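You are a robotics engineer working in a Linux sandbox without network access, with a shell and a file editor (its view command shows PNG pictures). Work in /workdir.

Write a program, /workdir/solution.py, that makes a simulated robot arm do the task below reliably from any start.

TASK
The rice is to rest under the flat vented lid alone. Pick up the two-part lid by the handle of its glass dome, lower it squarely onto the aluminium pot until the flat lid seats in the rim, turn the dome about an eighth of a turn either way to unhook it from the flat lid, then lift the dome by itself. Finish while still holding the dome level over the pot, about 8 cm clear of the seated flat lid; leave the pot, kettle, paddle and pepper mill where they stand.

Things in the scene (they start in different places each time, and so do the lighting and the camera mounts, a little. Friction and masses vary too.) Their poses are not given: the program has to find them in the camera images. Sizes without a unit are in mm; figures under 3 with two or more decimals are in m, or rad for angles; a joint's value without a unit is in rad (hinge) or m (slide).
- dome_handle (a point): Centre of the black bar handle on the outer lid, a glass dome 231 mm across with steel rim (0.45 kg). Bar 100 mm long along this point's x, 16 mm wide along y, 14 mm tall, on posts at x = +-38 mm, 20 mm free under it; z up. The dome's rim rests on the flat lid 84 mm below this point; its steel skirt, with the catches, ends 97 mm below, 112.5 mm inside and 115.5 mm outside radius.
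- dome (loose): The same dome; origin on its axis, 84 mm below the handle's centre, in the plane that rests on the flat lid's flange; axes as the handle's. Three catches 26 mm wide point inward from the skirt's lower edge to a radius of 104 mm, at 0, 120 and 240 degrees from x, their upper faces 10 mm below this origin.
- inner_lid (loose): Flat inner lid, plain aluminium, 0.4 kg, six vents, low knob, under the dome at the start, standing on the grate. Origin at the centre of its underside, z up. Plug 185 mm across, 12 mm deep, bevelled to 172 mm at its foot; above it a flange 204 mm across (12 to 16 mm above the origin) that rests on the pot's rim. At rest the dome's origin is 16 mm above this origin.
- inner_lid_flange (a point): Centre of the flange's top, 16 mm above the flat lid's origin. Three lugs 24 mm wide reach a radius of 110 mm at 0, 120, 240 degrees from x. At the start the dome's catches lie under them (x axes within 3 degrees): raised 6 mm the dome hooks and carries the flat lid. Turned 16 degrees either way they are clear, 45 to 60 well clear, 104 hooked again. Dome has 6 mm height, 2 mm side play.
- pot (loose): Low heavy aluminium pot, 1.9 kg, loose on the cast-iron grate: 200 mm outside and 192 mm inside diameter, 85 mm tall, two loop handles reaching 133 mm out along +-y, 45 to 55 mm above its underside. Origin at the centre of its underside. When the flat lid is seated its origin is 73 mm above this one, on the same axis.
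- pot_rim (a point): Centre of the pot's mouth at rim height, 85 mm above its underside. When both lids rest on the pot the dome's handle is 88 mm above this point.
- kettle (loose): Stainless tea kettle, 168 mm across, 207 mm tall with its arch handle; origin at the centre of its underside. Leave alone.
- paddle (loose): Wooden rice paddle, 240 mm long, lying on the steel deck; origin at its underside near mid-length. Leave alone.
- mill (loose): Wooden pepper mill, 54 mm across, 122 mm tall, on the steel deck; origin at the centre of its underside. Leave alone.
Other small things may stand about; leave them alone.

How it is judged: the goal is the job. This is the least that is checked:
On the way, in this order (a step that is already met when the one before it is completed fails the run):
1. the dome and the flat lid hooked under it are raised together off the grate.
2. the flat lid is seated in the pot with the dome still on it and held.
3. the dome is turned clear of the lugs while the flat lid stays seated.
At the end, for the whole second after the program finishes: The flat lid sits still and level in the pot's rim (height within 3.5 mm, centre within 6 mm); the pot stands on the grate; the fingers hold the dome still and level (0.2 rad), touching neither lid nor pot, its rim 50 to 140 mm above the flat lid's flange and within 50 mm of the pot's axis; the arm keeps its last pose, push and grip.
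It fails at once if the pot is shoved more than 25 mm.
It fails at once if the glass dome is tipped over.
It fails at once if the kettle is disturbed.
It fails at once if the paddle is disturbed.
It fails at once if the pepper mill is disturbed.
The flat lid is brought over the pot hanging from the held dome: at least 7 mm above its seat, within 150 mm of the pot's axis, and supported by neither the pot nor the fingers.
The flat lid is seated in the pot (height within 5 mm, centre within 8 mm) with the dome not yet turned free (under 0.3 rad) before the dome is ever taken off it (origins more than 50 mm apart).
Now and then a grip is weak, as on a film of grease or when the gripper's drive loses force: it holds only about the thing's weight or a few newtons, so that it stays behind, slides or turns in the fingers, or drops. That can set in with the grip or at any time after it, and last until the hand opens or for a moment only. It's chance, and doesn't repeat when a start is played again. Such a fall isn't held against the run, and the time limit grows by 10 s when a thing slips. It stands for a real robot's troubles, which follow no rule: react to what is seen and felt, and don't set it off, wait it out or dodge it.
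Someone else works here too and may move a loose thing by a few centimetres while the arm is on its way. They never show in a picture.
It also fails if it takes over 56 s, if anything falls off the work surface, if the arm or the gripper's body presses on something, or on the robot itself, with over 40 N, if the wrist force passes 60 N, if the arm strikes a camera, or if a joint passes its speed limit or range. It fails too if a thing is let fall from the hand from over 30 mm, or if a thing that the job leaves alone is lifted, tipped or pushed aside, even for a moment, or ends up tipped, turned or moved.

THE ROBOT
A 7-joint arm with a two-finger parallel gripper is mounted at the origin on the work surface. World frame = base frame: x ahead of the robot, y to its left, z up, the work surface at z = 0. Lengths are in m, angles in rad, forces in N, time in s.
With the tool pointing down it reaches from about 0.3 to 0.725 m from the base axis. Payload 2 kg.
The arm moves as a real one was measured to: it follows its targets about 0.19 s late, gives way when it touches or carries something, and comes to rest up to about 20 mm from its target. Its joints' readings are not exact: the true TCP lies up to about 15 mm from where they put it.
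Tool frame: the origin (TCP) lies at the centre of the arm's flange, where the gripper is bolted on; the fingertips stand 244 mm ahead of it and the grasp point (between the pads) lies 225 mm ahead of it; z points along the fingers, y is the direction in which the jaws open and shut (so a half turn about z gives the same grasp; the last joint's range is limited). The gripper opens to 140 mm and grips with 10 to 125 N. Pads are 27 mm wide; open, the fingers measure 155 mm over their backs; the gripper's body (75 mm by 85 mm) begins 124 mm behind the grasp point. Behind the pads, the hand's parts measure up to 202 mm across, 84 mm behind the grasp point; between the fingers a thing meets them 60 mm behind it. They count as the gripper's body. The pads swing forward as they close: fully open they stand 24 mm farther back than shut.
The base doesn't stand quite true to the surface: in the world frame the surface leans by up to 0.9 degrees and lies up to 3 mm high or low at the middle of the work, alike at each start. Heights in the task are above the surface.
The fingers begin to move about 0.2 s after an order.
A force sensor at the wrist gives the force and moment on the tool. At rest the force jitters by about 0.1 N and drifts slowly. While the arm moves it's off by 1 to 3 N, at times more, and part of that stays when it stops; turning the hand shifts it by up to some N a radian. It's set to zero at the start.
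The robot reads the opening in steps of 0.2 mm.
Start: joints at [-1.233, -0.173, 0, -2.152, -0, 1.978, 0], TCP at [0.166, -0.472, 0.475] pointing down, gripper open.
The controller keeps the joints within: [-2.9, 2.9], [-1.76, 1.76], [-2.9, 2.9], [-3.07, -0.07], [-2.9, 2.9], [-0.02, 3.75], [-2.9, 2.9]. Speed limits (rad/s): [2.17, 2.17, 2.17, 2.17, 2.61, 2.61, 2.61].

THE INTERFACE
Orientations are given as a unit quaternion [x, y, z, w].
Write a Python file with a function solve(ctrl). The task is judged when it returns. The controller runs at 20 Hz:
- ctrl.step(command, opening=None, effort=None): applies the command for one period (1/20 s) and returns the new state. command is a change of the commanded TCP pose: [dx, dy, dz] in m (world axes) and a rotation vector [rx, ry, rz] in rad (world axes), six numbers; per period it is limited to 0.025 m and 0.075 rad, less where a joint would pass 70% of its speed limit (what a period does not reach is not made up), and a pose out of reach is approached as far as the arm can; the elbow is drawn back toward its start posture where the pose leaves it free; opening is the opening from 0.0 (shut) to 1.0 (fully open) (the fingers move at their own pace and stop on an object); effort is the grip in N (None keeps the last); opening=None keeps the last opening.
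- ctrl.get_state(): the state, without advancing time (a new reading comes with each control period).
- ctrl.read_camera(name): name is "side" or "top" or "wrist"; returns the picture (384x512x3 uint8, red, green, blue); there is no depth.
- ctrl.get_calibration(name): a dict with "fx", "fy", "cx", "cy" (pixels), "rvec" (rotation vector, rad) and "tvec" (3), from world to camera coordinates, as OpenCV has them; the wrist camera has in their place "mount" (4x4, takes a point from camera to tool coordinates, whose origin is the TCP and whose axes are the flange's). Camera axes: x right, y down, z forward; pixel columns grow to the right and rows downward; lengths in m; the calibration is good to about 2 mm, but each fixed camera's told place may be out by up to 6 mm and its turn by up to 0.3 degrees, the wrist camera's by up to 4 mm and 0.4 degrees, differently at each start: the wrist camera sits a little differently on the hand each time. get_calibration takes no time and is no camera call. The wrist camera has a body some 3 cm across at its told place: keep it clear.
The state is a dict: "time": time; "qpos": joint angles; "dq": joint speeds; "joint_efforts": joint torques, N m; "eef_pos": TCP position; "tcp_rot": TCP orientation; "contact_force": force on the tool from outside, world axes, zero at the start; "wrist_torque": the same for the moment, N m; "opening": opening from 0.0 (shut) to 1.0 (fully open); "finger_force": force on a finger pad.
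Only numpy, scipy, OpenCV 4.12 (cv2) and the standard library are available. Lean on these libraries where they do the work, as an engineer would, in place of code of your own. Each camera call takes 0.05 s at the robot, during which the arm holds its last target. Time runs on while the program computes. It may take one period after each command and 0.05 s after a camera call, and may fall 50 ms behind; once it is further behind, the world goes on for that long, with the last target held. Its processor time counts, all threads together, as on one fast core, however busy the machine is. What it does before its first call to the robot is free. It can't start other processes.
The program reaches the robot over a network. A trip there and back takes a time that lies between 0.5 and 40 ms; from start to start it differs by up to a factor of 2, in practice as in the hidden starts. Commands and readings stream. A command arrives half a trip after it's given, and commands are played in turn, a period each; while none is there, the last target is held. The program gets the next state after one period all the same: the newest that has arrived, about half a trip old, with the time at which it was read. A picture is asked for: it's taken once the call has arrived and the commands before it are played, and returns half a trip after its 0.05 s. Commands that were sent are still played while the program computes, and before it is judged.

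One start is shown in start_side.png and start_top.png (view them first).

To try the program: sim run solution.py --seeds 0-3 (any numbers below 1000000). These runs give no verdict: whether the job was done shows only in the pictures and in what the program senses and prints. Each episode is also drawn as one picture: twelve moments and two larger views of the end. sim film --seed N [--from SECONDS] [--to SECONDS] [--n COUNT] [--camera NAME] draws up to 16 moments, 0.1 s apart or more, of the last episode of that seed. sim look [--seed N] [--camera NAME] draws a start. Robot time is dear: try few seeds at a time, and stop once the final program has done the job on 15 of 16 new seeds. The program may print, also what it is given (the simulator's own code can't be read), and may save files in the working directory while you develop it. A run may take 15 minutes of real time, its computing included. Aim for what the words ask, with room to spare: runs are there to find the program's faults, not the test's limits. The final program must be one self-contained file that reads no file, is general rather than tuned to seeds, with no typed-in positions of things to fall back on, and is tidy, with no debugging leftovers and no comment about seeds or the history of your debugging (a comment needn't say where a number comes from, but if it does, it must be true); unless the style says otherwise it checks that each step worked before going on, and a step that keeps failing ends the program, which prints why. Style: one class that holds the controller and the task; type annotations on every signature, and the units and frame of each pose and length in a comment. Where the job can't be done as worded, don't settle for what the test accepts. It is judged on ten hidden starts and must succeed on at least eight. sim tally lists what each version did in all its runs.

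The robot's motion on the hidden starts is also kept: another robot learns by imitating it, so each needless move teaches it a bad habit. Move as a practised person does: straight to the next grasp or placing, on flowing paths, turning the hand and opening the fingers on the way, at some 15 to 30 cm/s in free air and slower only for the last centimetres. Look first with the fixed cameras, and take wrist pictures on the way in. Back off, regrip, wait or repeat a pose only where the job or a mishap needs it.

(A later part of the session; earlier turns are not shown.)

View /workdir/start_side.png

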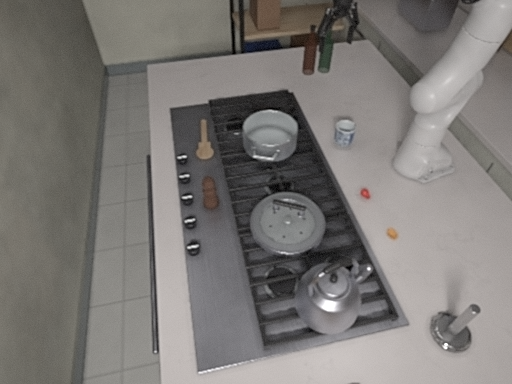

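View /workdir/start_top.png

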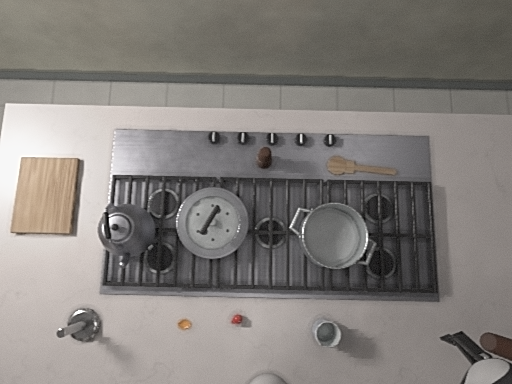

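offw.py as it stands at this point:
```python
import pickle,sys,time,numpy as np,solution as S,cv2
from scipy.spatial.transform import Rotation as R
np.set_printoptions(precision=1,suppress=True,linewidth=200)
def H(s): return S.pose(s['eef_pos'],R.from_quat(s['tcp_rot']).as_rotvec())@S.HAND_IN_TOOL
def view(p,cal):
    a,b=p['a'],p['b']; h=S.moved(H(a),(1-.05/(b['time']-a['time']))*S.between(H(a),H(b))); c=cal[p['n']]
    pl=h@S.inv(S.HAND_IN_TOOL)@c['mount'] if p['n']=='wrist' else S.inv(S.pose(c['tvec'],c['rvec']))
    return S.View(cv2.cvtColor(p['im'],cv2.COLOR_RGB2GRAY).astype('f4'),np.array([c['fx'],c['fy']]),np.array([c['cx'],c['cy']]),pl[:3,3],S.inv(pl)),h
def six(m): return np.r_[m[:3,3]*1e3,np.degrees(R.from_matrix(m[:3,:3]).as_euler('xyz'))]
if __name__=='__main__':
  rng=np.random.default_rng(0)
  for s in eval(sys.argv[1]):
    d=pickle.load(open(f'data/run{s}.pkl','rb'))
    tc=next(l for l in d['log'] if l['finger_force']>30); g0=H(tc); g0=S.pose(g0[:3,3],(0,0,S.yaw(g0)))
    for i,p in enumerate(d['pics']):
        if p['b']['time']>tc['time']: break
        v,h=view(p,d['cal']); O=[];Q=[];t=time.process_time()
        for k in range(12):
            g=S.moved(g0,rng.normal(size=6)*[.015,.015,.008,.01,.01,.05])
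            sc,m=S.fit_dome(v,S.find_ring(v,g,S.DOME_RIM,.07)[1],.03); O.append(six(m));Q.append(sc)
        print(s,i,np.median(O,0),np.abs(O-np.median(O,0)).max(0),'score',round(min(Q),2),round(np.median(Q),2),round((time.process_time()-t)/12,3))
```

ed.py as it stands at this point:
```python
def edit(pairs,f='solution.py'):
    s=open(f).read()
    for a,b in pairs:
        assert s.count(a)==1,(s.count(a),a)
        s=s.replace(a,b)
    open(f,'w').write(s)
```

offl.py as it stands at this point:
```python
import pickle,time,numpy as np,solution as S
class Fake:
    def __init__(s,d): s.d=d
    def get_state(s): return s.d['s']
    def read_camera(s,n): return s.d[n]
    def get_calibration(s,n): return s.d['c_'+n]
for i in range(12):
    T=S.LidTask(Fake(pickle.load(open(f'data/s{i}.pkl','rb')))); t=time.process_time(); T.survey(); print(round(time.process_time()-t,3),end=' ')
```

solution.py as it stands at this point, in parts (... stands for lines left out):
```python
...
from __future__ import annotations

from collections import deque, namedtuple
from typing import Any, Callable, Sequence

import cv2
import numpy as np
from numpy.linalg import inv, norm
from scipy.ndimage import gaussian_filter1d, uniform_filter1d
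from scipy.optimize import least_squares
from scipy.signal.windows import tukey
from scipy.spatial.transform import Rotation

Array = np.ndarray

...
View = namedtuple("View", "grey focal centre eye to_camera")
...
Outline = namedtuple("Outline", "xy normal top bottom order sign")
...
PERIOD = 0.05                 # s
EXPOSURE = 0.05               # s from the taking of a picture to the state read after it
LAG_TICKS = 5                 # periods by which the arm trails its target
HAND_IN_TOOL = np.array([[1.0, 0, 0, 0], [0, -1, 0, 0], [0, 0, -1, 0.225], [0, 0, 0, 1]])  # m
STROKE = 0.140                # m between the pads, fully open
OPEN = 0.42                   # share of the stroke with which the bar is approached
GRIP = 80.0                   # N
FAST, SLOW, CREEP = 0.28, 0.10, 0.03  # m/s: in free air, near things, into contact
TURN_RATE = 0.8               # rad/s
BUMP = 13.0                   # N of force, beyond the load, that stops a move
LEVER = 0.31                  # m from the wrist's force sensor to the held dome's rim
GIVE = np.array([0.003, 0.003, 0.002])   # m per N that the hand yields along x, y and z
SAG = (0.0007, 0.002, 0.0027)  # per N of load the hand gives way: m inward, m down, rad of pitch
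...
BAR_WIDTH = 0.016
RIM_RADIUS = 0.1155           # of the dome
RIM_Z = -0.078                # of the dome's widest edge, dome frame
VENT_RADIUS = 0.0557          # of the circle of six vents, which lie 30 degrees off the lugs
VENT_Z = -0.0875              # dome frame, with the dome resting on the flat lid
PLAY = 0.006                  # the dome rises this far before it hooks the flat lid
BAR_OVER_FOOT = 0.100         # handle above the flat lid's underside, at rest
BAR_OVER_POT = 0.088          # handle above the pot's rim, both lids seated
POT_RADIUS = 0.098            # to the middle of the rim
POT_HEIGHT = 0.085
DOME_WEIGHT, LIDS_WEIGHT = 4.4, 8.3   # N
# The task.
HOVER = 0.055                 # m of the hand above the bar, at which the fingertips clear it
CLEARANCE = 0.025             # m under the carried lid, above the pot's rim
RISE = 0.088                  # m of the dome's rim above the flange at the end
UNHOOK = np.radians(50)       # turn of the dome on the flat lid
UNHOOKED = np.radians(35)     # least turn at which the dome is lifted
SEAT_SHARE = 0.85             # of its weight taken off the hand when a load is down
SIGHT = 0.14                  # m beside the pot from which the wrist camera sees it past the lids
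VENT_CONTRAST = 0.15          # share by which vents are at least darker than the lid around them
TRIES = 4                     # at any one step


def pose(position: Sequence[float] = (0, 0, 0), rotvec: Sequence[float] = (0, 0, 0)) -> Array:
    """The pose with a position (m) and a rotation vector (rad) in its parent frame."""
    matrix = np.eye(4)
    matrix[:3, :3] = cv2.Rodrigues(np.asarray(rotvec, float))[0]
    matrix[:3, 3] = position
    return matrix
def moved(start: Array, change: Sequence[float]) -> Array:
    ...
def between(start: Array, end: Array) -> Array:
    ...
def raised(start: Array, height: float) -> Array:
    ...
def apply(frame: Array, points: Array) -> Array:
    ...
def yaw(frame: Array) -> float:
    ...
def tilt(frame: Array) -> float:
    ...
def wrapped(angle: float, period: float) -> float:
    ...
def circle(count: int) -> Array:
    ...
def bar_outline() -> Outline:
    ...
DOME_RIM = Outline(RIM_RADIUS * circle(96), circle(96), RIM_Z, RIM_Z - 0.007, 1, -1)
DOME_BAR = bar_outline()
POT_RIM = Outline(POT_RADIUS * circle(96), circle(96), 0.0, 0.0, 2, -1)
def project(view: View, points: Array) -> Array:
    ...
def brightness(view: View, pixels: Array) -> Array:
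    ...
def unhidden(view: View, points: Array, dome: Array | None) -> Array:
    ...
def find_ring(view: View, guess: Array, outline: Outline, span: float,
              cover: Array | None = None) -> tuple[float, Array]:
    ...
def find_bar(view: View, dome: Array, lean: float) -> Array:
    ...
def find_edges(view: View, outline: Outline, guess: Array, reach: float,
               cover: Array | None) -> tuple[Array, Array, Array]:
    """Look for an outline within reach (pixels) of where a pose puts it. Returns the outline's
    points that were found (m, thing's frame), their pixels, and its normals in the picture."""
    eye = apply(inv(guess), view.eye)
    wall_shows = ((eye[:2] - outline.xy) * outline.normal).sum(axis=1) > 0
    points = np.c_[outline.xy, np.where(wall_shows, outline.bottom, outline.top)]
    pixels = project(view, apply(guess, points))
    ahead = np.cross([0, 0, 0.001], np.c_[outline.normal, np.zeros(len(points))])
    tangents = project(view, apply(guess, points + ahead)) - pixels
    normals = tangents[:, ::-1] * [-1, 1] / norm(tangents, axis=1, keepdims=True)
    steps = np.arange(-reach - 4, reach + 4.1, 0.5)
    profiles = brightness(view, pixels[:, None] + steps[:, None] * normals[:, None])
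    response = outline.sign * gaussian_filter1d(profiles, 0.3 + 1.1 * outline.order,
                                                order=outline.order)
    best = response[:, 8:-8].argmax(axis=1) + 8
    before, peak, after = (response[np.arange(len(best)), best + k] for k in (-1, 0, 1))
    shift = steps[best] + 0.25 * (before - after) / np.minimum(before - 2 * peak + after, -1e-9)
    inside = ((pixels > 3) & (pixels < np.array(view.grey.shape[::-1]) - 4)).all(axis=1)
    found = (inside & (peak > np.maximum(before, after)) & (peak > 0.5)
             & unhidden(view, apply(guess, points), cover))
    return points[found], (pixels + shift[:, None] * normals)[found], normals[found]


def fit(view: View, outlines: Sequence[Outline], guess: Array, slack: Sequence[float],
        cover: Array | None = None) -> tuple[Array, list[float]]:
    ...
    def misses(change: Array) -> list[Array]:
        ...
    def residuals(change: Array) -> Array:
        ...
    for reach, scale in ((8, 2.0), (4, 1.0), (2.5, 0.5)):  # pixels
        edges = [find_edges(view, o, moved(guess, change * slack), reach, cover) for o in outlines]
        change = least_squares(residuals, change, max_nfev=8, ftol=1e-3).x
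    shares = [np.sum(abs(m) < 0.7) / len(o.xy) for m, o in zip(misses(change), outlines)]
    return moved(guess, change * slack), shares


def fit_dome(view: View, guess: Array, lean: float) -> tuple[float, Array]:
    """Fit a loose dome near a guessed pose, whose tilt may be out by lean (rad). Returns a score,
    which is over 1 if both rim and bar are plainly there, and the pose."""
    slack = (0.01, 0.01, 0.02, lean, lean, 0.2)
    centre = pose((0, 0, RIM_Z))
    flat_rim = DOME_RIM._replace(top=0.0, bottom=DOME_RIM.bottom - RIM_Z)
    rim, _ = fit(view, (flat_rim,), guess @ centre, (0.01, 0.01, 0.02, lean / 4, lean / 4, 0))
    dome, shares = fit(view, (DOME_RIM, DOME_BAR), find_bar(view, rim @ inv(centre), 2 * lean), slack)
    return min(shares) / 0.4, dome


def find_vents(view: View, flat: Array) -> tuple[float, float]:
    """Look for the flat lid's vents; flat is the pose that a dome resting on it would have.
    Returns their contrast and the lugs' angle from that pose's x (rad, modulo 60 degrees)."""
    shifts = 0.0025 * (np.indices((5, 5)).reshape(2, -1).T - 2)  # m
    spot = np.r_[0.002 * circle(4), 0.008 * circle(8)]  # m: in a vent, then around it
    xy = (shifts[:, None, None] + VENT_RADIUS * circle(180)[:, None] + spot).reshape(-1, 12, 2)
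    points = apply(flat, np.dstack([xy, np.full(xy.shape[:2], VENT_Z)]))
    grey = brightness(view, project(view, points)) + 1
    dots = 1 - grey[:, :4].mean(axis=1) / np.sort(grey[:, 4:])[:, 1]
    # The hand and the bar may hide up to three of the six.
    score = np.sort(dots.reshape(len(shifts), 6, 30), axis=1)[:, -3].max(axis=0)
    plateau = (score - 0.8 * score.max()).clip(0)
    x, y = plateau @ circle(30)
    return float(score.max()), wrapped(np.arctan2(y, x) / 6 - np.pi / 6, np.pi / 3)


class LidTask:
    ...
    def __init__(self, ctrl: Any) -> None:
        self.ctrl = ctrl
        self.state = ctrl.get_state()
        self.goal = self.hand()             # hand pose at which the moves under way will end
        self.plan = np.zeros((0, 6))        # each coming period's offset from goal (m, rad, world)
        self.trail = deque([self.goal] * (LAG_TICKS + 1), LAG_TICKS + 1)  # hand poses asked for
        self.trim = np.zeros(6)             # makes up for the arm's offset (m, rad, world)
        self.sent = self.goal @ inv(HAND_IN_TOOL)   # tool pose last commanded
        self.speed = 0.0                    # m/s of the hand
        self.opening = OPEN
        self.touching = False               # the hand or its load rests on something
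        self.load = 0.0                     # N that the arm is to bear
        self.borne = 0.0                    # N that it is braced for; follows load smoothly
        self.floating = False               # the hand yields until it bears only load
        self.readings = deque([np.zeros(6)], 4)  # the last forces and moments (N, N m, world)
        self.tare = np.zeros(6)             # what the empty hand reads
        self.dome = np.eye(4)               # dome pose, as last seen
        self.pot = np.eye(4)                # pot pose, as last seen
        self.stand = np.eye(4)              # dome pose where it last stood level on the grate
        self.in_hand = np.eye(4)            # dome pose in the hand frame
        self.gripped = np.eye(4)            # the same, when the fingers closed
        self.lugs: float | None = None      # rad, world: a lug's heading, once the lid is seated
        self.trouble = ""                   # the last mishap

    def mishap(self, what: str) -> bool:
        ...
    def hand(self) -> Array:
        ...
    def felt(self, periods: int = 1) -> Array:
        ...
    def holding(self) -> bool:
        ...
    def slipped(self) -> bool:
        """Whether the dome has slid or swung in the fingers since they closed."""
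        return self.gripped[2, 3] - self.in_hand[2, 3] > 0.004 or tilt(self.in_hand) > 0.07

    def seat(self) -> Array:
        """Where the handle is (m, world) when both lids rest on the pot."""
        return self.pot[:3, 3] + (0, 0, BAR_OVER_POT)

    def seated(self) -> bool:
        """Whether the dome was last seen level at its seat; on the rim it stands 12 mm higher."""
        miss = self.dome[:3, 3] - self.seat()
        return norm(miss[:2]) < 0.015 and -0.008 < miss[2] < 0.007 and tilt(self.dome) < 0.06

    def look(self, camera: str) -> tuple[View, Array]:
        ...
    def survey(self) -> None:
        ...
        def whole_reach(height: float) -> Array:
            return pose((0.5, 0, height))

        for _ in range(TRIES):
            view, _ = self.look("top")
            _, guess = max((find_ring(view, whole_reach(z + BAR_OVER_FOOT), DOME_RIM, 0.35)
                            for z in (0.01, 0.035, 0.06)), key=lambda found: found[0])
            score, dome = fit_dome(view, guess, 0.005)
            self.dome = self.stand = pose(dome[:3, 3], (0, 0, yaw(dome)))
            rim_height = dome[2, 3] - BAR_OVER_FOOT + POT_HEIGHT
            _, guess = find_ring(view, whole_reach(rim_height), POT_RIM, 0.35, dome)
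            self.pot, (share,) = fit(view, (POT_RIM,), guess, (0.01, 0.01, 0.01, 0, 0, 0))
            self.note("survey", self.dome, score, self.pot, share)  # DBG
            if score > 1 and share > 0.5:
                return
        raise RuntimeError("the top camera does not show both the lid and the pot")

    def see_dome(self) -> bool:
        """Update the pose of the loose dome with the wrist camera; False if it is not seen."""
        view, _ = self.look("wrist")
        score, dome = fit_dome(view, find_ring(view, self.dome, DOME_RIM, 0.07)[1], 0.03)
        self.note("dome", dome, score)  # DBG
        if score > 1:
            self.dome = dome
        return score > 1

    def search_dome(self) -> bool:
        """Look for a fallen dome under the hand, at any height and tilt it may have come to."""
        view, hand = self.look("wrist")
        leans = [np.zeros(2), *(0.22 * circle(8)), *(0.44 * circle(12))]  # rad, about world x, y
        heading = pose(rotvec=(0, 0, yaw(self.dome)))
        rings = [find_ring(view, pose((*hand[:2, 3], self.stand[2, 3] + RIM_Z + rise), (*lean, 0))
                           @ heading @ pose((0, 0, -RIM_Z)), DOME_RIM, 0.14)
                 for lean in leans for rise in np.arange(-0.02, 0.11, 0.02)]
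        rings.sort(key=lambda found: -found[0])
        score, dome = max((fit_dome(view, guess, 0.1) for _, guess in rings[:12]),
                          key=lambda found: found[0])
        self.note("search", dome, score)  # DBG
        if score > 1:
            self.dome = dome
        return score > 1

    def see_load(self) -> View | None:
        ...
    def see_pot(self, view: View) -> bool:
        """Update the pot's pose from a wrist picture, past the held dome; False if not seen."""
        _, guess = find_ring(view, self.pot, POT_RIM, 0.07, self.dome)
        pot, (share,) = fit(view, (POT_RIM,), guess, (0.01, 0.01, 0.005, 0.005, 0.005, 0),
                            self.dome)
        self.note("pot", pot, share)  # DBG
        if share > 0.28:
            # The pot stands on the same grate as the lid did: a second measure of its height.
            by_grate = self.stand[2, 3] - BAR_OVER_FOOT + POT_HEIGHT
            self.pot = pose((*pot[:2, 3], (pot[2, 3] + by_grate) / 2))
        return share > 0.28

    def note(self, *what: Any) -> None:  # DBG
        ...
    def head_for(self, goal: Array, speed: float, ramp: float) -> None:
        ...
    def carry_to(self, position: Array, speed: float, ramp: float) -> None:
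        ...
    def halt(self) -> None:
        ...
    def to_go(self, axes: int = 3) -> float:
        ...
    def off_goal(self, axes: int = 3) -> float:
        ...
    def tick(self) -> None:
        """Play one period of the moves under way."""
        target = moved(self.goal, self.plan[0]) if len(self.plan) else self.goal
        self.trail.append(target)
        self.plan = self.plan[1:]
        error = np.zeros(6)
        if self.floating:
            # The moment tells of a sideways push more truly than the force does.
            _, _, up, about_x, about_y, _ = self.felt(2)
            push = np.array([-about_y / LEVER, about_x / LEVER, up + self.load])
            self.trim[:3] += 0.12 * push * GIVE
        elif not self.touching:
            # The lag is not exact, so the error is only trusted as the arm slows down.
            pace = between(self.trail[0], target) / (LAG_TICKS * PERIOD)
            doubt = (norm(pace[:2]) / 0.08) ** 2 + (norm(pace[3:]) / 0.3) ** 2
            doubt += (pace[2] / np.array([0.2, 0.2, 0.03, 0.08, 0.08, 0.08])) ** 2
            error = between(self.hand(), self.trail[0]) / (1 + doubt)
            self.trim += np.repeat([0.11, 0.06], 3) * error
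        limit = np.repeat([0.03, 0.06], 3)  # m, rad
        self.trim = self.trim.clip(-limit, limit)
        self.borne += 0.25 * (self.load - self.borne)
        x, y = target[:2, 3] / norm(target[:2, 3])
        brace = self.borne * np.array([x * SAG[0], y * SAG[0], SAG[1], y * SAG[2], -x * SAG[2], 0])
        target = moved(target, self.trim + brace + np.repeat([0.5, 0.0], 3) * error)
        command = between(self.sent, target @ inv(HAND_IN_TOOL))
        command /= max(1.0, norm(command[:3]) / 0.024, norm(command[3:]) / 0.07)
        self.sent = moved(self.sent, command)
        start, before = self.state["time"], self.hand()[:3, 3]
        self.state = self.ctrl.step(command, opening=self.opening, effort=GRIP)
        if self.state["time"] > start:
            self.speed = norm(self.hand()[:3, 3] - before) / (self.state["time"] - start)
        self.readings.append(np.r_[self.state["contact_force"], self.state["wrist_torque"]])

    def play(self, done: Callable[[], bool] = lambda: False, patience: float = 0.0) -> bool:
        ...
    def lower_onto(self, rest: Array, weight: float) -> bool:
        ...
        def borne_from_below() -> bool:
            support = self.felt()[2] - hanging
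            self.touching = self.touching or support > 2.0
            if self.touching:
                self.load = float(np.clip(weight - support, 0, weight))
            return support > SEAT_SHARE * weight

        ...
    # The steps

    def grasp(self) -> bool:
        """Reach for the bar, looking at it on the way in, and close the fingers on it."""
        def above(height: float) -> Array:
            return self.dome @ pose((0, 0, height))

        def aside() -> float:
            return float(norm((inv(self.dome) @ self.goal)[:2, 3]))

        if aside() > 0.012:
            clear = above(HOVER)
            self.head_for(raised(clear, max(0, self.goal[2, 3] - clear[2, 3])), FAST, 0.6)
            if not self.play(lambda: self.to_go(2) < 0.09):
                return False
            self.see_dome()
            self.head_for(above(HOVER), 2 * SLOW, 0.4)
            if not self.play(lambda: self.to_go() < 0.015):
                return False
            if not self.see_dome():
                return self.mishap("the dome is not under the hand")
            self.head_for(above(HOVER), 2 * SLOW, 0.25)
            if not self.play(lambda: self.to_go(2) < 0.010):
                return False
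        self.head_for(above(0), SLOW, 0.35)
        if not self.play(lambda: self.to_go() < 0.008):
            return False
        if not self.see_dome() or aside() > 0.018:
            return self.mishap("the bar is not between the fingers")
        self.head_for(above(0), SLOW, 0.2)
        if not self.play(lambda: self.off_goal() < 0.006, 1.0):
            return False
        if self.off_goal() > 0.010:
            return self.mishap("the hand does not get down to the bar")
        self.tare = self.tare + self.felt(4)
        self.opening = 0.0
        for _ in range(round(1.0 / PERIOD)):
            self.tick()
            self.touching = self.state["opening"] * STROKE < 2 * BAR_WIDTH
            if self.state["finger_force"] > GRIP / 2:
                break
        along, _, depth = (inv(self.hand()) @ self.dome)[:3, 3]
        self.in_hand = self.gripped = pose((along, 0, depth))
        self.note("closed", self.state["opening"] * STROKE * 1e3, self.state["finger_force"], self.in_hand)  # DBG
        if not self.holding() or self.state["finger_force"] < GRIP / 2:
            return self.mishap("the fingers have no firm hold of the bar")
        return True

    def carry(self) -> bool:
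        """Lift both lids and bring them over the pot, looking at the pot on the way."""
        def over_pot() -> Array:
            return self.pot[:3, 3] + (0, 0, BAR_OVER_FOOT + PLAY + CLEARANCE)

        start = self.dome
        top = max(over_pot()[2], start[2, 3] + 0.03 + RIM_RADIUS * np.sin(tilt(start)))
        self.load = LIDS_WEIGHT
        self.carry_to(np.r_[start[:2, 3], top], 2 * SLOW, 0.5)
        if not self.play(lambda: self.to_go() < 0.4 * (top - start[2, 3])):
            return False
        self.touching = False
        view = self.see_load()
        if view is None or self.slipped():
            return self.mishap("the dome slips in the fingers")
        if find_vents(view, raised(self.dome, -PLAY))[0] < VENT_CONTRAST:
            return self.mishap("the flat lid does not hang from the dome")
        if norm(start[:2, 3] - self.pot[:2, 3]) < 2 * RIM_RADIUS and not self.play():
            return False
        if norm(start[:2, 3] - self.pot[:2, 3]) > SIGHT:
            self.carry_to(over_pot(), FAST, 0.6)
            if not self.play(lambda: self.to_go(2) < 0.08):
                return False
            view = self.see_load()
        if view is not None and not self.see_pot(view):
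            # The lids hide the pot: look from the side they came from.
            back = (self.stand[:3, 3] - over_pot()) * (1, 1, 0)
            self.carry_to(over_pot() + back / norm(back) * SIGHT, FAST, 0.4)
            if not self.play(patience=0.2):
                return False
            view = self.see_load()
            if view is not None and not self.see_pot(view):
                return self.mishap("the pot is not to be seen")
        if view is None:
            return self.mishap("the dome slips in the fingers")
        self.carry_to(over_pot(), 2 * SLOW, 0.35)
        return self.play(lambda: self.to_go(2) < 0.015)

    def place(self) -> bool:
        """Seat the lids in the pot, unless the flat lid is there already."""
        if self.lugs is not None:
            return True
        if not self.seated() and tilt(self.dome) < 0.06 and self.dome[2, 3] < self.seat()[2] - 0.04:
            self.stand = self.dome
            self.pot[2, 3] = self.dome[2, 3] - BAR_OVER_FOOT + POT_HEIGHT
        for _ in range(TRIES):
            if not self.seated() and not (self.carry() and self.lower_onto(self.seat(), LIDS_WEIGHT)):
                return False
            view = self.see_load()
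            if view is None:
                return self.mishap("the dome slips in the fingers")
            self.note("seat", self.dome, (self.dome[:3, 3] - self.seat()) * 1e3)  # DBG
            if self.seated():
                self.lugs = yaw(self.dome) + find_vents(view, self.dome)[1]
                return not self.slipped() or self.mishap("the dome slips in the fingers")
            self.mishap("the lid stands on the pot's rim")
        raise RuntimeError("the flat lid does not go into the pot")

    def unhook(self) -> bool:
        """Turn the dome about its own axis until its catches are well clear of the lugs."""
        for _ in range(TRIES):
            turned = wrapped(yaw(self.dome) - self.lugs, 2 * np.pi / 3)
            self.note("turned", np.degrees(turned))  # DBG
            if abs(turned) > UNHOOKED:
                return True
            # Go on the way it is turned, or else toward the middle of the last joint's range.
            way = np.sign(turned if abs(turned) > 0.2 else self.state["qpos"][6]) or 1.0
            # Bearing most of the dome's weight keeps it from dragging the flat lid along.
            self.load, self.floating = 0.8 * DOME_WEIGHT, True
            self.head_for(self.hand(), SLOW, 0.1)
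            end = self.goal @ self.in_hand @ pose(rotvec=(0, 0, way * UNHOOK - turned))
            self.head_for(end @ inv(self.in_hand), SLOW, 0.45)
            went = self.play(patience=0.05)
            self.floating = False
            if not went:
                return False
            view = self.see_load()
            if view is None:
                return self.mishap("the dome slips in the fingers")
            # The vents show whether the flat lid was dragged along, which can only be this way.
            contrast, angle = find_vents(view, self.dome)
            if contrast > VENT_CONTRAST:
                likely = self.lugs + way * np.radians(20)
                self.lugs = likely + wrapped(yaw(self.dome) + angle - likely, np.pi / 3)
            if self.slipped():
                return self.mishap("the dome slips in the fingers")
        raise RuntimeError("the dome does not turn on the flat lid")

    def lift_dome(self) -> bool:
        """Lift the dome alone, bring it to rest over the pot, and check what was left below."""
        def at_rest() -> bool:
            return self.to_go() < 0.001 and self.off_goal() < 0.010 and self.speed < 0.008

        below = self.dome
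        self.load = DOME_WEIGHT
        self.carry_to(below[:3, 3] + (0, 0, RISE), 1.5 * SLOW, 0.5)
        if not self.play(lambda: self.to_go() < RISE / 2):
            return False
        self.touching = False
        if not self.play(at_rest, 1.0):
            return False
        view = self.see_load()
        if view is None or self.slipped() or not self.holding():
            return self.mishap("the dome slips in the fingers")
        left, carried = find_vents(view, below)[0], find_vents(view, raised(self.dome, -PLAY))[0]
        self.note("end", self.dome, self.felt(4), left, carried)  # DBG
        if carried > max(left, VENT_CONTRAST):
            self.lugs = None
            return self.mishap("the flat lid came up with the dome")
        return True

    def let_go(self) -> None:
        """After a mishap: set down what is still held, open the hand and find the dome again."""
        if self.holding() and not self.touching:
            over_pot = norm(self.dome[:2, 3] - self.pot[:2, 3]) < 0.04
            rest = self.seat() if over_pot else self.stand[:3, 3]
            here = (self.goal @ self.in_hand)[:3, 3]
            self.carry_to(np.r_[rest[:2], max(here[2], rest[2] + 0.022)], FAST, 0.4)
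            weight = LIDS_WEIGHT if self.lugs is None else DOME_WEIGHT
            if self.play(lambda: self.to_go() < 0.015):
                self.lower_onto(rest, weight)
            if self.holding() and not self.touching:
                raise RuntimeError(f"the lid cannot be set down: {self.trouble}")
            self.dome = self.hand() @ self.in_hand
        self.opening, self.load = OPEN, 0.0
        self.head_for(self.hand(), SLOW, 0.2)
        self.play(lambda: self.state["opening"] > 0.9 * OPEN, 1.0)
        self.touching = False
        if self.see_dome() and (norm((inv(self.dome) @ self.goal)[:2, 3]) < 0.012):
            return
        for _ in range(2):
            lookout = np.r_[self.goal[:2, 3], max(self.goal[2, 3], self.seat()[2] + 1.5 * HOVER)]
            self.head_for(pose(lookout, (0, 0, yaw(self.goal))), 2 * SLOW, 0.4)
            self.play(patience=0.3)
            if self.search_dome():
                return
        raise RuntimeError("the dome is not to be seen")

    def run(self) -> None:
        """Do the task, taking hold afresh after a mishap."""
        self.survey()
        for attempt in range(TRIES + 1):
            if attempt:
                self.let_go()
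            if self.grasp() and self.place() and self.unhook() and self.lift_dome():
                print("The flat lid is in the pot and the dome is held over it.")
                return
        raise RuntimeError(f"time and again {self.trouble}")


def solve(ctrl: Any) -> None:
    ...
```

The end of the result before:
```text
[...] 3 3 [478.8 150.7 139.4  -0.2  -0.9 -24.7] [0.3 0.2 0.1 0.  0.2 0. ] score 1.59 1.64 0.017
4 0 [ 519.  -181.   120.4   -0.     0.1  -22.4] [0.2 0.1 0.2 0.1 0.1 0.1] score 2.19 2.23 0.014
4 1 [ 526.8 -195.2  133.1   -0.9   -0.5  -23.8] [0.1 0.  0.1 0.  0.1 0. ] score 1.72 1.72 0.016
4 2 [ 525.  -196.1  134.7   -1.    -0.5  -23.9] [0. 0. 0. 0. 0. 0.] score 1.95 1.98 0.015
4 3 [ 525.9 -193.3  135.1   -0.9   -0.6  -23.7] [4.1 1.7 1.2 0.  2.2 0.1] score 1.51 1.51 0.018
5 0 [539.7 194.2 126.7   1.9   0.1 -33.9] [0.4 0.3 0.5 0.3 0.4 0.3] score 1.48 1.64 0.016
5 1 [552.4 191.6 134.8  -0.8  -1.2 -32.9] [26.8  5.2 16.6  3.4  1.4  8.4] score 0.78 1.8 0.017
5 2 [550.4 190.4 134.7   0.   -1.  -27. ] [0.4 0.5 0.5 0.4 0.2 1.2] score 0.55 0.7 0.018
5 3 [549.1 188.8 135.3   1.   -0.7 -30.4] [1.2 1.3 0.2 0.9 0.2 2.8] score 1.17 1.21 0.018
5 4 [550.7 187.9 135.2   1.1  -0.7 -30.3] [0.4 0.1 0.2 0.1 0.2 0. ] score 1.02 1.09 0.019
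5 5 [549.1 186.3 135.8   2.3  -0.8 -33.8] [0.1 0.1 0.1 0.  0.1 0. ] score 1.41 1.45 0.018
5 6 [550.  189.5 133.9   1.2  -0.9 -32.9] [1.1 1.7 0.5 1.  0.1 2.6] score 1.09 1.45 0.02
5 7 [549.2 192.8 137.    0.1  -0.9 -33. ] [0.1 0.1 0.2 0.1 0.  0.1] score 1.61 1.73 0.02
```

```bash
cd /workdir; cat > ov.py <<'E'
from offw import *
out=[]
for s,i in eval(sys.argv[1]):
    d=pickle.load(open(f'data/run{s}.pkl','rb'));p=d['pics'][i]
    tc=next(l for l in d['log'] if l['finger_force']>30); g0=H(tc); g0=S.pose(g0[:3,3],(0,0,S.yaw(g0)))
    v,h=view(p,d['cal']); sc,m=S.fit_dome(v,S.find_ring(v,g0,S.DOME_RIM,.07)[1],.03)
    c=v and S.project(v,S.apply(m,np.array([0,0,-.05]))); x0,y0=(c-110).astype(int); x0=min(max(x0,0),292);y0=min(max(y0,0),164)
    im=cv2.resize(p['im'][y0:y0+220,x0:x0+220,::-1],None,fx=4,fy=4,interpolation=cv2.INTER_CUBIC)
    for o in (S.DOME_RIM,S.DOME_BAR):
        P,e,n=S.find_edges(v,o,m,8,None)
        for a,b in zip(S.project(v,S.apply(m,P)),e):
            cv2.circle(im,tuple(((a-[x0,y0]+.5)*4).astype(int)),2,(0,255,0),-1);cv2.circle(im,tuple(((b-[x0,y0]+.5)*4).astype(int)),2,(0,0,255),-1)
    out.append(im)
cv2.imwrite('m.png',np.vstack([np.hstack(out[:2]),np.hstack(out[2:])]))
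E
python3 ov.py '[(5,2),(5,4),(5,5),(0,1)]'
```

View /workdir/m.png

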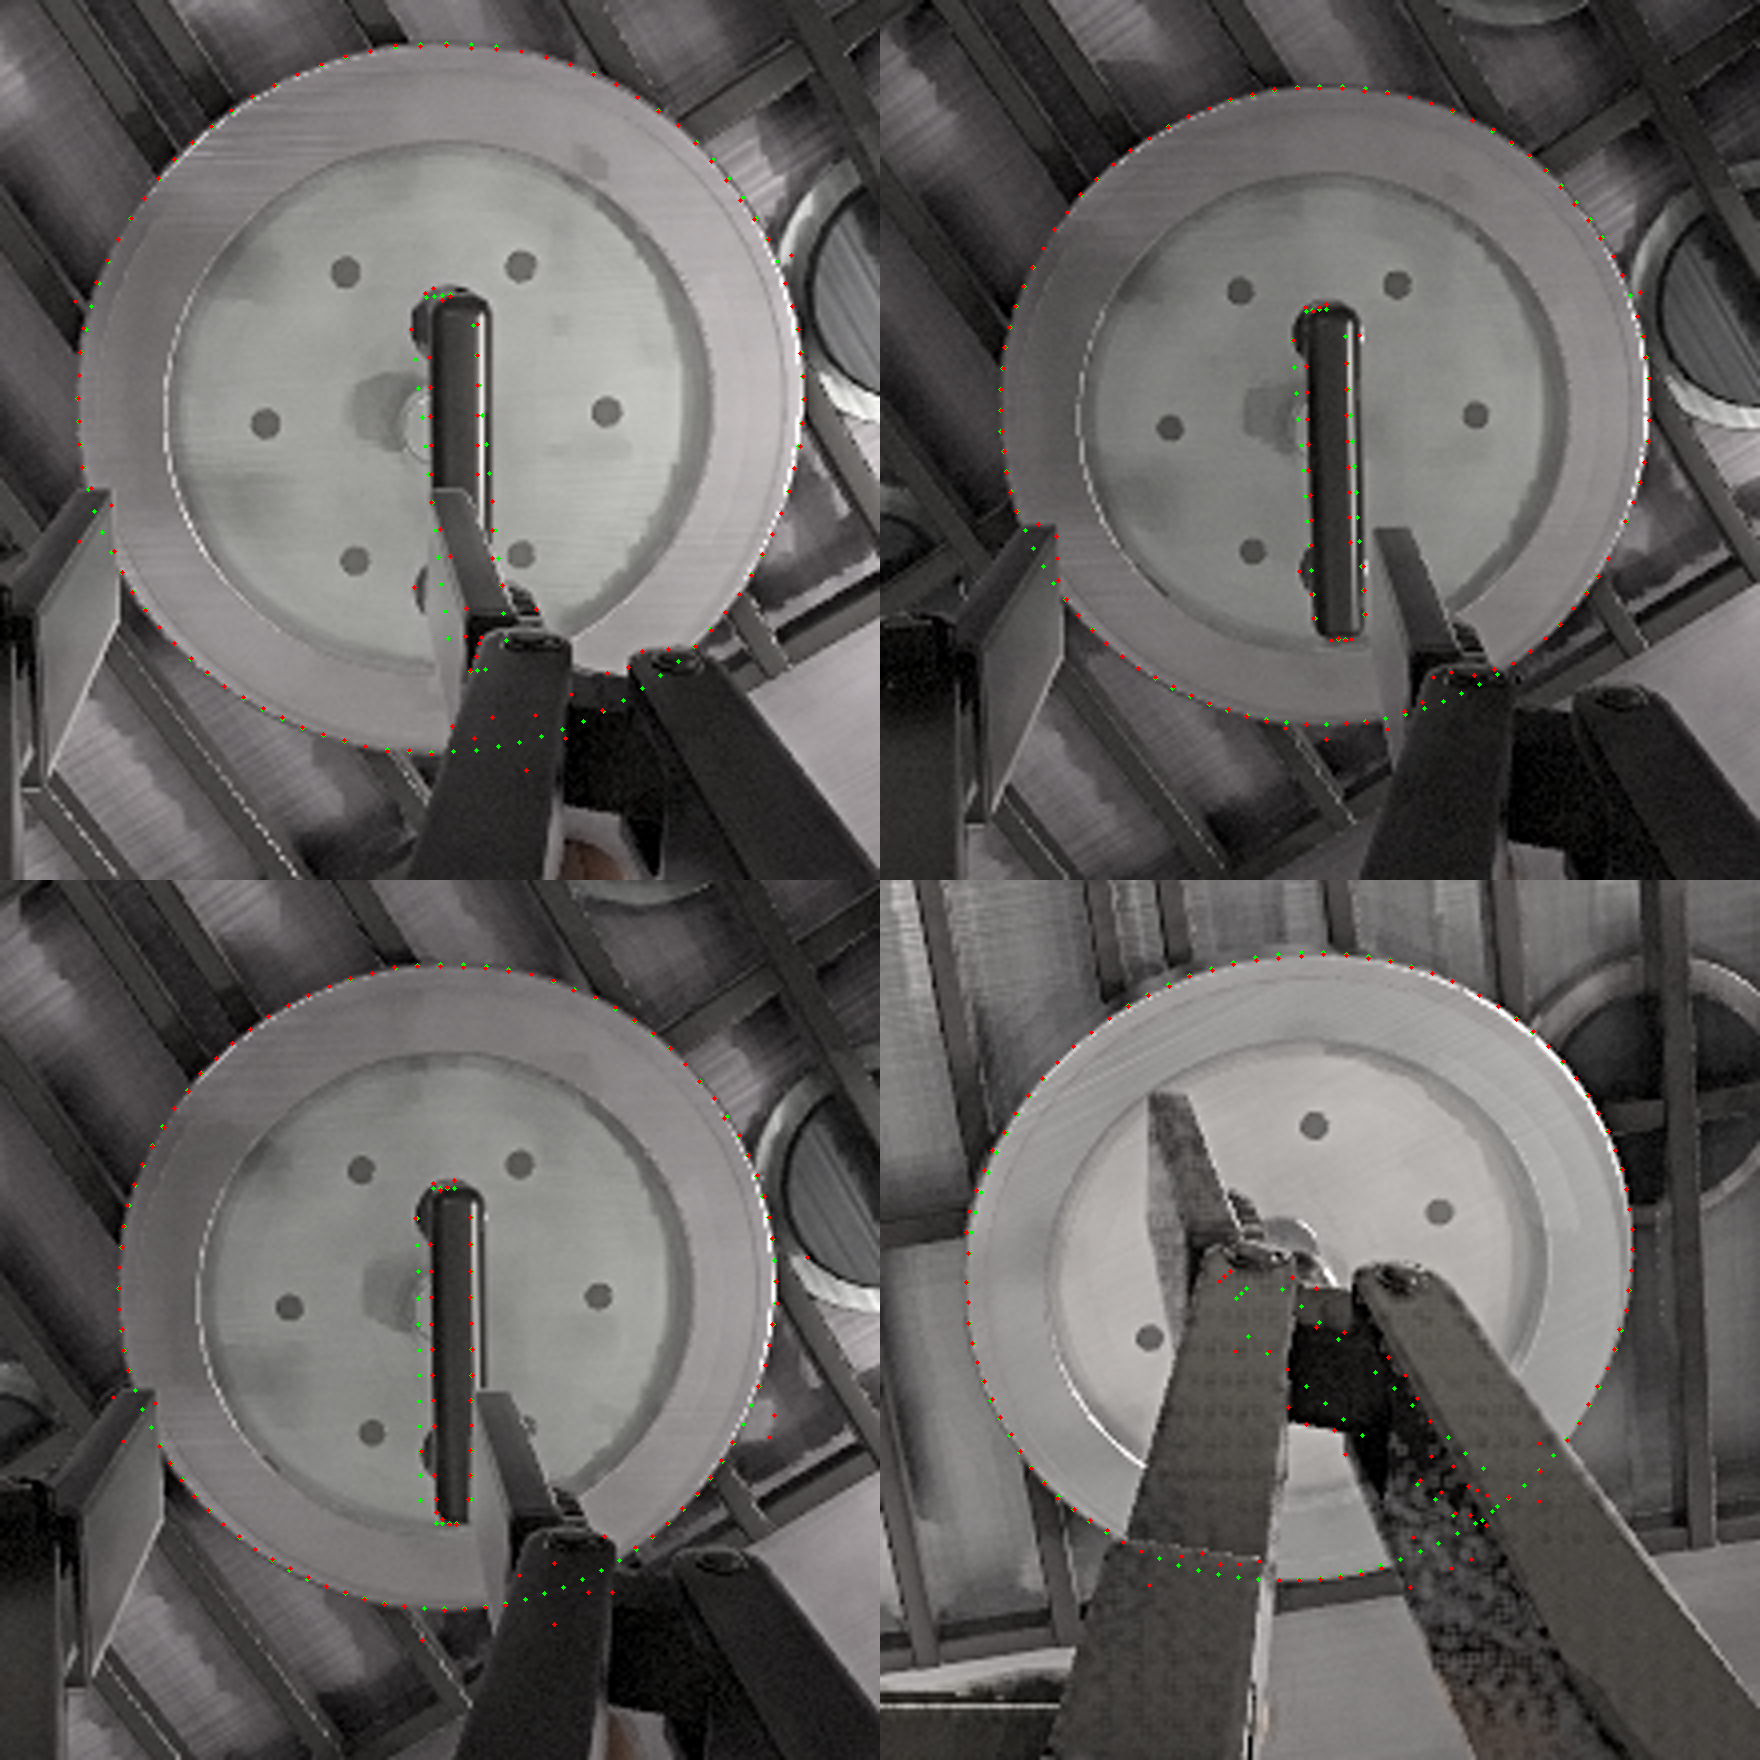

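```bash
cd /workdir; python3 - <<'E'
from ed import edit
s=open('solution.py').read()
a=s.index("def fit_dome"); b=s.index("def find_vents")
s=s[:a]+'''def fit_dome(view: View, guess: Array, lean: float) -> tuple[Array, float, float]:
    """Fit a loose dome near a guessed pose, whose tilt may be out by lean (rad). Returns the pose
    and the shares of rim and bar that are seen. If the bar is hidden, the heading is kept."""
    centre = pose((0, 0, RIM_Z))
    about_centre = DOME_RIM._replace(top=0.0, bottom=DOME_RIM.bottom - RIM_Z)
    rim, (rim_share,) = fit(view, (about_centre,), guess @ centre,
                            (0.01, 0.01, 0.02, lean / 6, lean / 6, 0))
    by_rim = rim @ inv(centre)
    dome, shares = fit(view, (DOME_RIM, DOME_BAR), find_bar(view, by_rim, 2 * lean),
                       (0.01, 0.01, 0.02, lean, lean, 0.1))
    return (dome, *shares) if min(shares) > SEEN else (by_rim, rim_share, 0.0)


'''+s[b:]
a=s.index("    def carry(self)"); b=s.index("    def unhook(self)")
s=s[:a]+'''    def carry(self) -> bool:
        """Lift both lids and bring them over the pot, looking at the pot on the way."""
        start = self.dome
        if self.stand is None:
            # The pot stands on the same grate as the lid, which gives its height best.
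            self.stand = start[:3, 3]
            self.pot[2, 3] = start[2, 3] - BAR_OVER_FOOT + POT_HEIGHT
        apart = norm(start[:2, 3] - self.pot[:2, 3])
        top = max(self.over_pot()[2], start[2, 3] + 0.03 + RIM_RADIUS * np.sin(tilt(start)))
        self.load = LIDS_WEIGHT
        self.carry_to(np.r_[start[:2, 3], top], 2 * SLOW, 0.5)
        if not self.play(lambda: self.to_go() < 0.4 * (top - start[2, 3])):
            return False
        self.mode = "track"
        view = self.see_load()
        if view is None or self.slipped():
            return self.mishap(SLIP)
        if find_vents(view, raised(self.dome, -PLAY))[0] < VENT_CONTRAST:
            return self.mishap("the flat lid does not hang from the dome")
        if apart < CLOSE and not self.play():
            return False
        if apart > SIGHT:
            self.carry_to(self.over_pot(), FAST, 0.6)
            if not self.play(lambda: self.to_go(2) < 0.09):
                return False
            view = self.see_load()
        if view is not None and not self.see_pot(view):
            # The lids hide the pot: look from the side they came from.
            back = (self.stand - self.over_pot()) * (1, 1, 0)
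            self.carry_to(self.over_pot() + back / norm(back) * SIGHT, FAST, 0.4)
            if not self.play(patience=0.2):
                return False
            view = self.see_load()
            if view is not None and not self.see_pot(view):
                return self.mishap("the pot is not to be seen")
        if view is None:
            return self.mishap(SLIP)
        self.carry_to(self.over_pot(), 2 * SLOW, 0.5)
        return self.play(lambda: self.to_go(2) < 0.012)

    def place(self) -> bool:
        """Seat the lids in the pot, unless the flat lid is there already."""
        if self.lugs is not None:
            return True
        for _ in range(TRIES):
            if not (self.seated() or self.carry() and self.lower_onto(self.seat(), LIDS_WEIGHT)):
                return False
            view = self.see_load()
            if view is None:
                return self.mishap(SLIP)
            self.note("seat", self.dome, (self.dome[:3, 3] - self.seat()) * 1e3)  # DBG
            if self.seated():
                self.lugs = yaw(self.dome) + find_vents(view, self.dome)[1]
                return not self.slipped() or self.mishap(SLIP)
            self.mishap("the lid stands on the pot's rim")
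        raise RuntimeError("the flat lid does not go into the pot")

'''+s[b:]
a=s.index("    def let_go(self)"); b=s.index("    def run(self)")
s=s[:a]+'''    def set_down(self) -> None:
        """Put what hangs in the hand on the pot, if it is over it, or else back where it stood."""
        here = (self.goal @ self.in_hand)[:3, 3]
        rest = self.seat() if norm(here[:2] - self.seat()[:2]) < 0.04 else self.stand
        far = norm(here[:2] - rest[:2]) > 0.04
        if not far and here[2] - rest[2] < 0.010:
            return
        self.mode = "track"
        if far:
            height = max(here[2], self.over_pot()[2])
            self.carry_to(np.r_[here[:2], height], 2 * SLOW, 0.4)
            self.play(lambda: self.to_go() < 0.01)
            self.carry_to(np.r_[rest[:2], height], FAST, 0.5)
            self.play(lambda: self.to_go() < 0.012 or not self.holding())
        weight = LIDS_WEIGHT if self.lugs is None else DOME_WEIGHT
        if self.holding() and not self.lower_onto(rest, weight) and self.holding():
            raise RuntimeError(f"the lid cannot be set down, as {self.trouble}")
        self.dome = self.hand() @ self.in_hand

    def let_go(self) -> None:
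        """After a mishap: set down what is still held, open the hand and find the dome again."""
        if self.holding() and self.load > 0:
            self.set_down()
        self.opening, self.load, self.mode = OPEN, 0.0, "hold"
        self.head_for(self.hand(), SLOW, 0.2)
        self.play(lambda: self.state["opening"] > 0.9 * OPEN, 1.0)
        self.mode = "track"
        if self.see_dome(need_bar=True) and self.aside() < 0.012:
            return
        for _ in range(2):
            lookout = np.r_[self.goal[:2, 3], max(self.goal[2, 3], self.seat()[2] + 1.5 * HOVER)]
            self.head_for(pose(lookout, (0, 0, yaw(self.goal))), 2 * SLOW, 0.4)
            self.play(patience=0.3)
            if self.search_dome():
                return
        raise RuntimeError("the dome is not to be seen")

'''+s[b:]
s=s.replace('self.mishap("the dome slips in the fingers")','self.mishap(SLIP)')
open('solution.py','w').write(s)
edit([
("import gaussian_filter1d, uniform","import gaussian_filter1d, grey_opening, uniform"),
("""    response = outline.sign""","""    if outline.sign > 0:
        profiles = grey_opening(profiles, size=(1, 9))  # takes the glints off a dark thing
    response = outline.sign"""),
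("VENT_CONTRAST =","SEEN = 0.42                   # share of an outline that must show for the dome to count as seen\nVENT_CONTRAST ="),
("TRIES = 4                     # at any one step\n","TRIES = 4                     # at any one step\nSLIP = \"the dome slips in the fingers\"\n"),
("SIGHT = 0.14 ","CLOSE = 0.26                  # m between axes within which the lid may touch the pot's handles\nSIGHT = 0.15 "),
("""        self.touching = False               # the hand or its load rests on something
""","""        # "track": steer out position errors; "hold": don't, as the hand may be in contact;
        # "float": yield until the hand feels nothing but the weight given by load.
        self.mode = "track"
"""),
("        self.floating = False               # the hand yields until it bears only load\n",""),
("        self.stand = np.eye(4)              # dome pose where it last stood level on the grate\n","        self.stand: Array | None = None     # m, world: the handle where the lid was first gripped\n"),
("""            score, dome = fit_dome(view, guess, 0.005)
            self.dome = self.stand = pose(""","""            dome, _, bar_share = fit_dome(view, guess, 0.01)
            self.dome = pose("""),
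('self.dome, score, self.pot, share)','self.dome, bar_share, self.pot, share)'),
("if score > 1 and share > 0.5:","if min(bar_share, share) > SEEN:"),
("def see_dome(self)","def see_dome(self, need_bar: bool = False)"),
("""        score, dome = fit_dome(view, find_ring(view, self.dome, DOME_RIM, 0.07)[1], 0.03)
        self.note("dome", dome, score)  # DBG
        if score > 1:
            self.dome = dome
        return score > 1
""","""        dome, rim, bar = fit_dome(view, find_ring(view, self.dome, DOME_RIM, 0.07)[1], 0.03)
        self.note("dome", dome, rim, bar)  # DBG
        seen = (bar if need_bar else rim) > SEEN
        if seen:
            self.dome = dome
        return seen
"""),
("self.stand[2, 3] + RIM_Z + rise)","on_grate + rise)"),
("        leans = [","        on_grate = self.pot[2, 3] - POT_HEIGHT + BAR_OVER_FOOT + RIM_Z  # m: the rim's height\n        leans = ["),
("""        score, dome = max((fit_dome(view, guess, 0.1) for _, guess in rings[:12]),
                          key=lambda found: found[0])
        self.note("search", dome, score)  # DBG
        if score > 1:
            self.dome = dome
        return score > 1
""","""        dome, rim, bar = max((fit_dome(view, guess, 0.12) for _, guess in rings[:12]),
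                             key=lambda found: found[1] + found[2])
        self.note("search", dome, rim, bar)  # DBG
        if bar > SEEN:
            self.dome = dome
        return bar > SEEN
"""),
("(0.01, 0.01, 0.005, 0.005, 0.005, 0),","(0.01, 0.01, 0.002, 0.005, 0.005, 0),"),
("""            # The pot stands on the same grate as the lid did: a second measure of its height.
            by_grate = self.stand[2, 3] - BAR_OVER_FOOT + POT_HEIGHT
            self.pot = pose((*pot[:2, 3], (pot[2, 3] + by_grate) / 2))
""","""            self.pot[:2, 3] = pot[:2, 3]
"""),
("""    def seated(self)""",'''    def over_pot(self) -> Array:
        """Where the handle is (m, world) when the hanging lids just clear the pot."""
        return self.pot[:3, 3] + (0, 0, BAR_OVER_FOOT + PLAY + CLEARANCE)

    def aside(self) -> float:
        """How far (m) from the dome's axis the hand is headed."""
        return float(norm((inv(self.dome) @ self.goal)[:2, 3]))

    def seated(self)'''),
("-0.008 < miss[2] < 0.007","-0.008 < miss[2] < 0.0075"),
("        if self.floating:",'        if self.mode == "float":'),
("        elif not self.touching:",'        elif self.mode == "track":'),
("        error = np.zeros(6)\n",""),
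("self.trim + brace + np.repeat([0.5, 0.0], 3) * error)","self.trim + brace)"),
("""            self.touching = self.touching or support > 2.0
            if self.touching:
""","""            if support > 2.0:
                self.mode = "hold"
            if self.mode == "hold":
"""),
("""        def aside() -> float:
            return float(norm((inv(self.dome) @ self.goal)[:2, 3]))

        if aside() > 0.012:""","        if self.aside() > 0.012:"),
("            self.see_dome()\n","            seen = self.see_dome()\n"),
("""            if not self.see_dome():
                return self.mishap("the dome is not under""","""            if not (self.see_dome() or seen):
                return self.mishap("the dome is not under"""),
("or aside() > 0.018","or self.aside() > 0.018"),
("""            self.touching = self.state["opening"] * STROKE < 2 * BAR_WIDTH
""","""            if self.state["opening"] * STROKE < 2 * BAR_WIDTH:
                self.mode = "hold"
"""),
("self.load, self.floating = 0.8 * DOME_WEIGHT, True",'self.load, self.mode = 0.8 * DOME_WEIGHT, "float"'),
("            self.floating = False\n",'            self.mode = "hold"\n'),
("""        if not self.play(lambda: self.to_go() < RISE / 2):
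            return False
        self.touching = False
        if not self.play(at_rest, 1.0):""","        if not self.play(at_rest, 1.0):"),
("self.to_go() < 0.001 and self.off_goal() < 0.010 and self.speed < 0.008","self.to_go() < 0.001 and self.speed < 0.008"),
("""        if carried > max(left, VENT_CONTRAST):
            self.lugs = None
            return self.mishap("the flat lid came up with the dome")
        return True
""","""        if carried > max(left, VENT_CONTRAST):
            self.lugs = None
            return self.mishap("the flat lid came up with the dome")
        if left < VENT_CONTRAST:
            raise RuntimeError("the flat lid is not seen where it was seated")
        return True
"""),
])
E
sed -i 's/sc,m=S.fit_dome(\(.*\),.03); O.append/m,_,sc=S.fit_dome(\1,.03); O.append/' offw.py; python3 offw.py 'range(6)'; python3 offl.py; grep -n "touching\|floating" solution.py
```

```text
0 0 [ 546.3 -145.8  127.7    0.6   -0.1   17. ] [0.3 0.1 0.4 0.2 0.2 0.4] score 0.69 0.69 0.021
0 1 [ 550.8 -160.2  136.9   -0.6    0.    19. ] [1.3 1.9 1.6 1.2 0.6 5.4] score 0.0 0.0 0.025
0 2 [ 549.8 -157.   139.1   -1.3    0.2   16.6] [0. 0. 0. 0. 0. 0.] score 0.94 0.94 0.021
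0 3 [ 549.7 -153.8  139.1   -1.3   -0.3   16.8] [0.1 0.1 0.7 0.2 0.2 0. ] score 0.84 0.94 0.022
1 0 [505.4 214.  125.7   0.6  -0.4  -7.4] [0.3 0.1 0.1 0.1 0.2 0.2] score 0.91 0.91 0.021
1 1 [524.7 194.7 136.4  -0.9  -0.9  -8.4] [0.1 0.  0.1 0.  0.1 0. ] score 0.97 0.97 0.023
1 2 [524.8 195.2 137.8  -0.5  -0.7  -8.8] [3.7 0.6 2.  0.1 2.3 0.2] score 0.47 0.73 0.024
1 3 [523.5 198.  138.   -0.5  -1.1  -8.2] [0.5 0.1 0.2 0.  0.2 0. ] score 0.78 0.83 0.023
2 0 [ 524.1 -159.   135.     0.1   -0.3  -30.2] [0.3 0.1 0.4 0.1 0.2 0.2] score 0.97 0.97 0.018
2 1 [ 529.1 -173.3  136.8   -0.8   -0.5  -32.1] [0.1 0.3 0.3 0.2 0.1 0.4] score 0.56 0.62 0.021
2 2 [ 528.8 -172.1  136.7   -0.5   -0.4  -32.6] [0. 0. 0. 0. 0. 0.] score 0.94 0.94 0.02
2 3 [ 528.7 -169.7  137.1   -0.4   -0.8  -32.2] [0.1 0.  0.  0.  0.  0. ] score 0.94 0.94 0.021
3 0 [470.2 152.8 130.8   0.6   0.5 -23.5] [0.2 0.1 0.1 0.1 0.2 0.3] score 0.81 0.84 0.021
3 1 [480.6 149.9 137.1  -0.6  -0.9 -24.9] [0.  0.  0.  0.  0.  0.1] score 0.91 0.92 0.02
3 2 [479.4 148.3 138.5  -0.4  -0.8 -24.5] [0.1 0.  0.2 0.  0.1 0.1] score 0.72 0.75 0.022
3 3 [478.8 150.7 139.4  -0.2  -0.9 -24.7] [0.4 0.2 0.1 0.  0.2 0. ] score 0.88 0.97 0.023
4 0 [ 518.8 -180.9  119.9   -0.1   -0.1  -22.5] [0.2 0.1 0.3 0.1 0.1 0.2] score 0.84 0.86 0.02
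4 1 [ 526.8 -195.1  133.    -0.9   -0.5  -23.7] [0.1 0.  0.2 0.  0.  0.1] score 0.78 0.78 0.022
4 2 [ 525.  -196.1  134.7   -1.    -0.5  -23.9] [0. 0. 0. 0. 0. 0.] score 0.91 0.91 0.019
4 3 [ 525.9 -193.3  135.1   -0.9   -0.6  -23.7] [0.1 0.  0.  0.  0.  0. ] score 0.81 0.81 0.021
5 0 [539.8 194.3 126.8   1.9   0.2 -33. ] [0.4 0.3 0.3 0.2 0.3 1. ] score 0.56 0.59 0.02
5 1 [552.5 191.5 134.7  -0.7  -1.1 -33. ] [29.9  3.7 25.4  0.3  0.7  0.9] score 0.0 0.97 0.023
5 2 [550.4 190.3 135.1   0.   -0.8 -33.2] [3.4 2.1 1.3 0.9 1.9 3.7] score 0.0 0.22 0.027
5 3 [549.6 190.4 135.6   0.2  -0.8 -33.6] [0. 0. 0. 0. 0. 0.] score 0.94 0.94 0.022
5 4 [551.2 189.8 135.4   0.2  -0.9 -33.3] [0.2 0.1 0.1 0.  0.1 0. ] score 0.81 0.81 0.021
5 5 [551.1 189.7 136.2   0.2  -0.9 -33.4] [2.  1.  0.6 0.8 1.  6. ] score 0.0 0.44 0.023
5 6 [550.9 191.3 134.3   0.2  -0.9 -33.1] [0.1 0.  0.  0.  0.1 0. ] score 0.84 0.84 0.021
5 7 [549.3 192.7 137.    0.1  -1.  -33.1] [0.1 0.1 0.2 0.  0.  0.1] score 0.78 0.81 0.025
0.16 survey [ 546.5 -146.2  129.     0.     0.    15.2] 0.62 [530.  162.  108.3   0.    0.    0. ] 0.99
0.073 0.15 survey [505.8 213.5 125.6   0.    0.   -7.2] 0.84 [ 487.4 -173.7  107.1    0.     0.     0. ] 0.92
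0.067 0.14 survey [ 524.3 -158.8  135.8    0.     0.   -30.7] 0.94 [492.  162.2 113.7   0.    0.    0. ] 1.0
0.066 0.17 survey [469.7 152.4 130.9   0.    0.  -23.6] 0.84 [ 471.6 -183.7  111.3    0.     0.     0. ] 0.95
0.069 0.17 survey [ 518.9 -180.9  120.1    0.     0.   -22.7] 0.84 [554.9 181.   99.6   0.    0.    0. ] 0.98
0.067 0.17 survey [539.9 194.8 127.    0.    0.  -33.6] 0.56 [ 465.3 -183.3  107.3    0.     0.     0. ] 0.98
0.07 0.15 survey [ 558.  -166.5  129.6    0.     0.   -14.4] 0.94 [512.5 165.1 107.8   0.    0.    0. ] 0.98
0.064 0.14 survey [524.8 200.2 127.6   0.    0.   20.3] 0.5 [ 492.6 -149.9  107.     0.     0.     0. ] 0.96
0.071 0.17 survey [ 546.2 -187.7  131.7    0.     0.   -10.5] 0.91 [492.3 206.5 108.9   0.    0.    0. ] 0.95
0.067 0.16 survey [555.1 161.7 132.3   0.    0.   25.9] 1.0 [ 539.8 -143.7  109.     0.     0.     0. ] 0.91
0.069 0.16 survey [ 512.8 -200.1  121.9    0.     0.    24.3] 0.91 [557.7 158.3 102.6   0.    0.    0. ] 0.99
0.064 0.15 survey [ 469.6 -145.3  131.1    0.     0.   -23.5] 0.81 [467.9 175.8 110.2   0.    0.    0. ] 0.98
0.063
```

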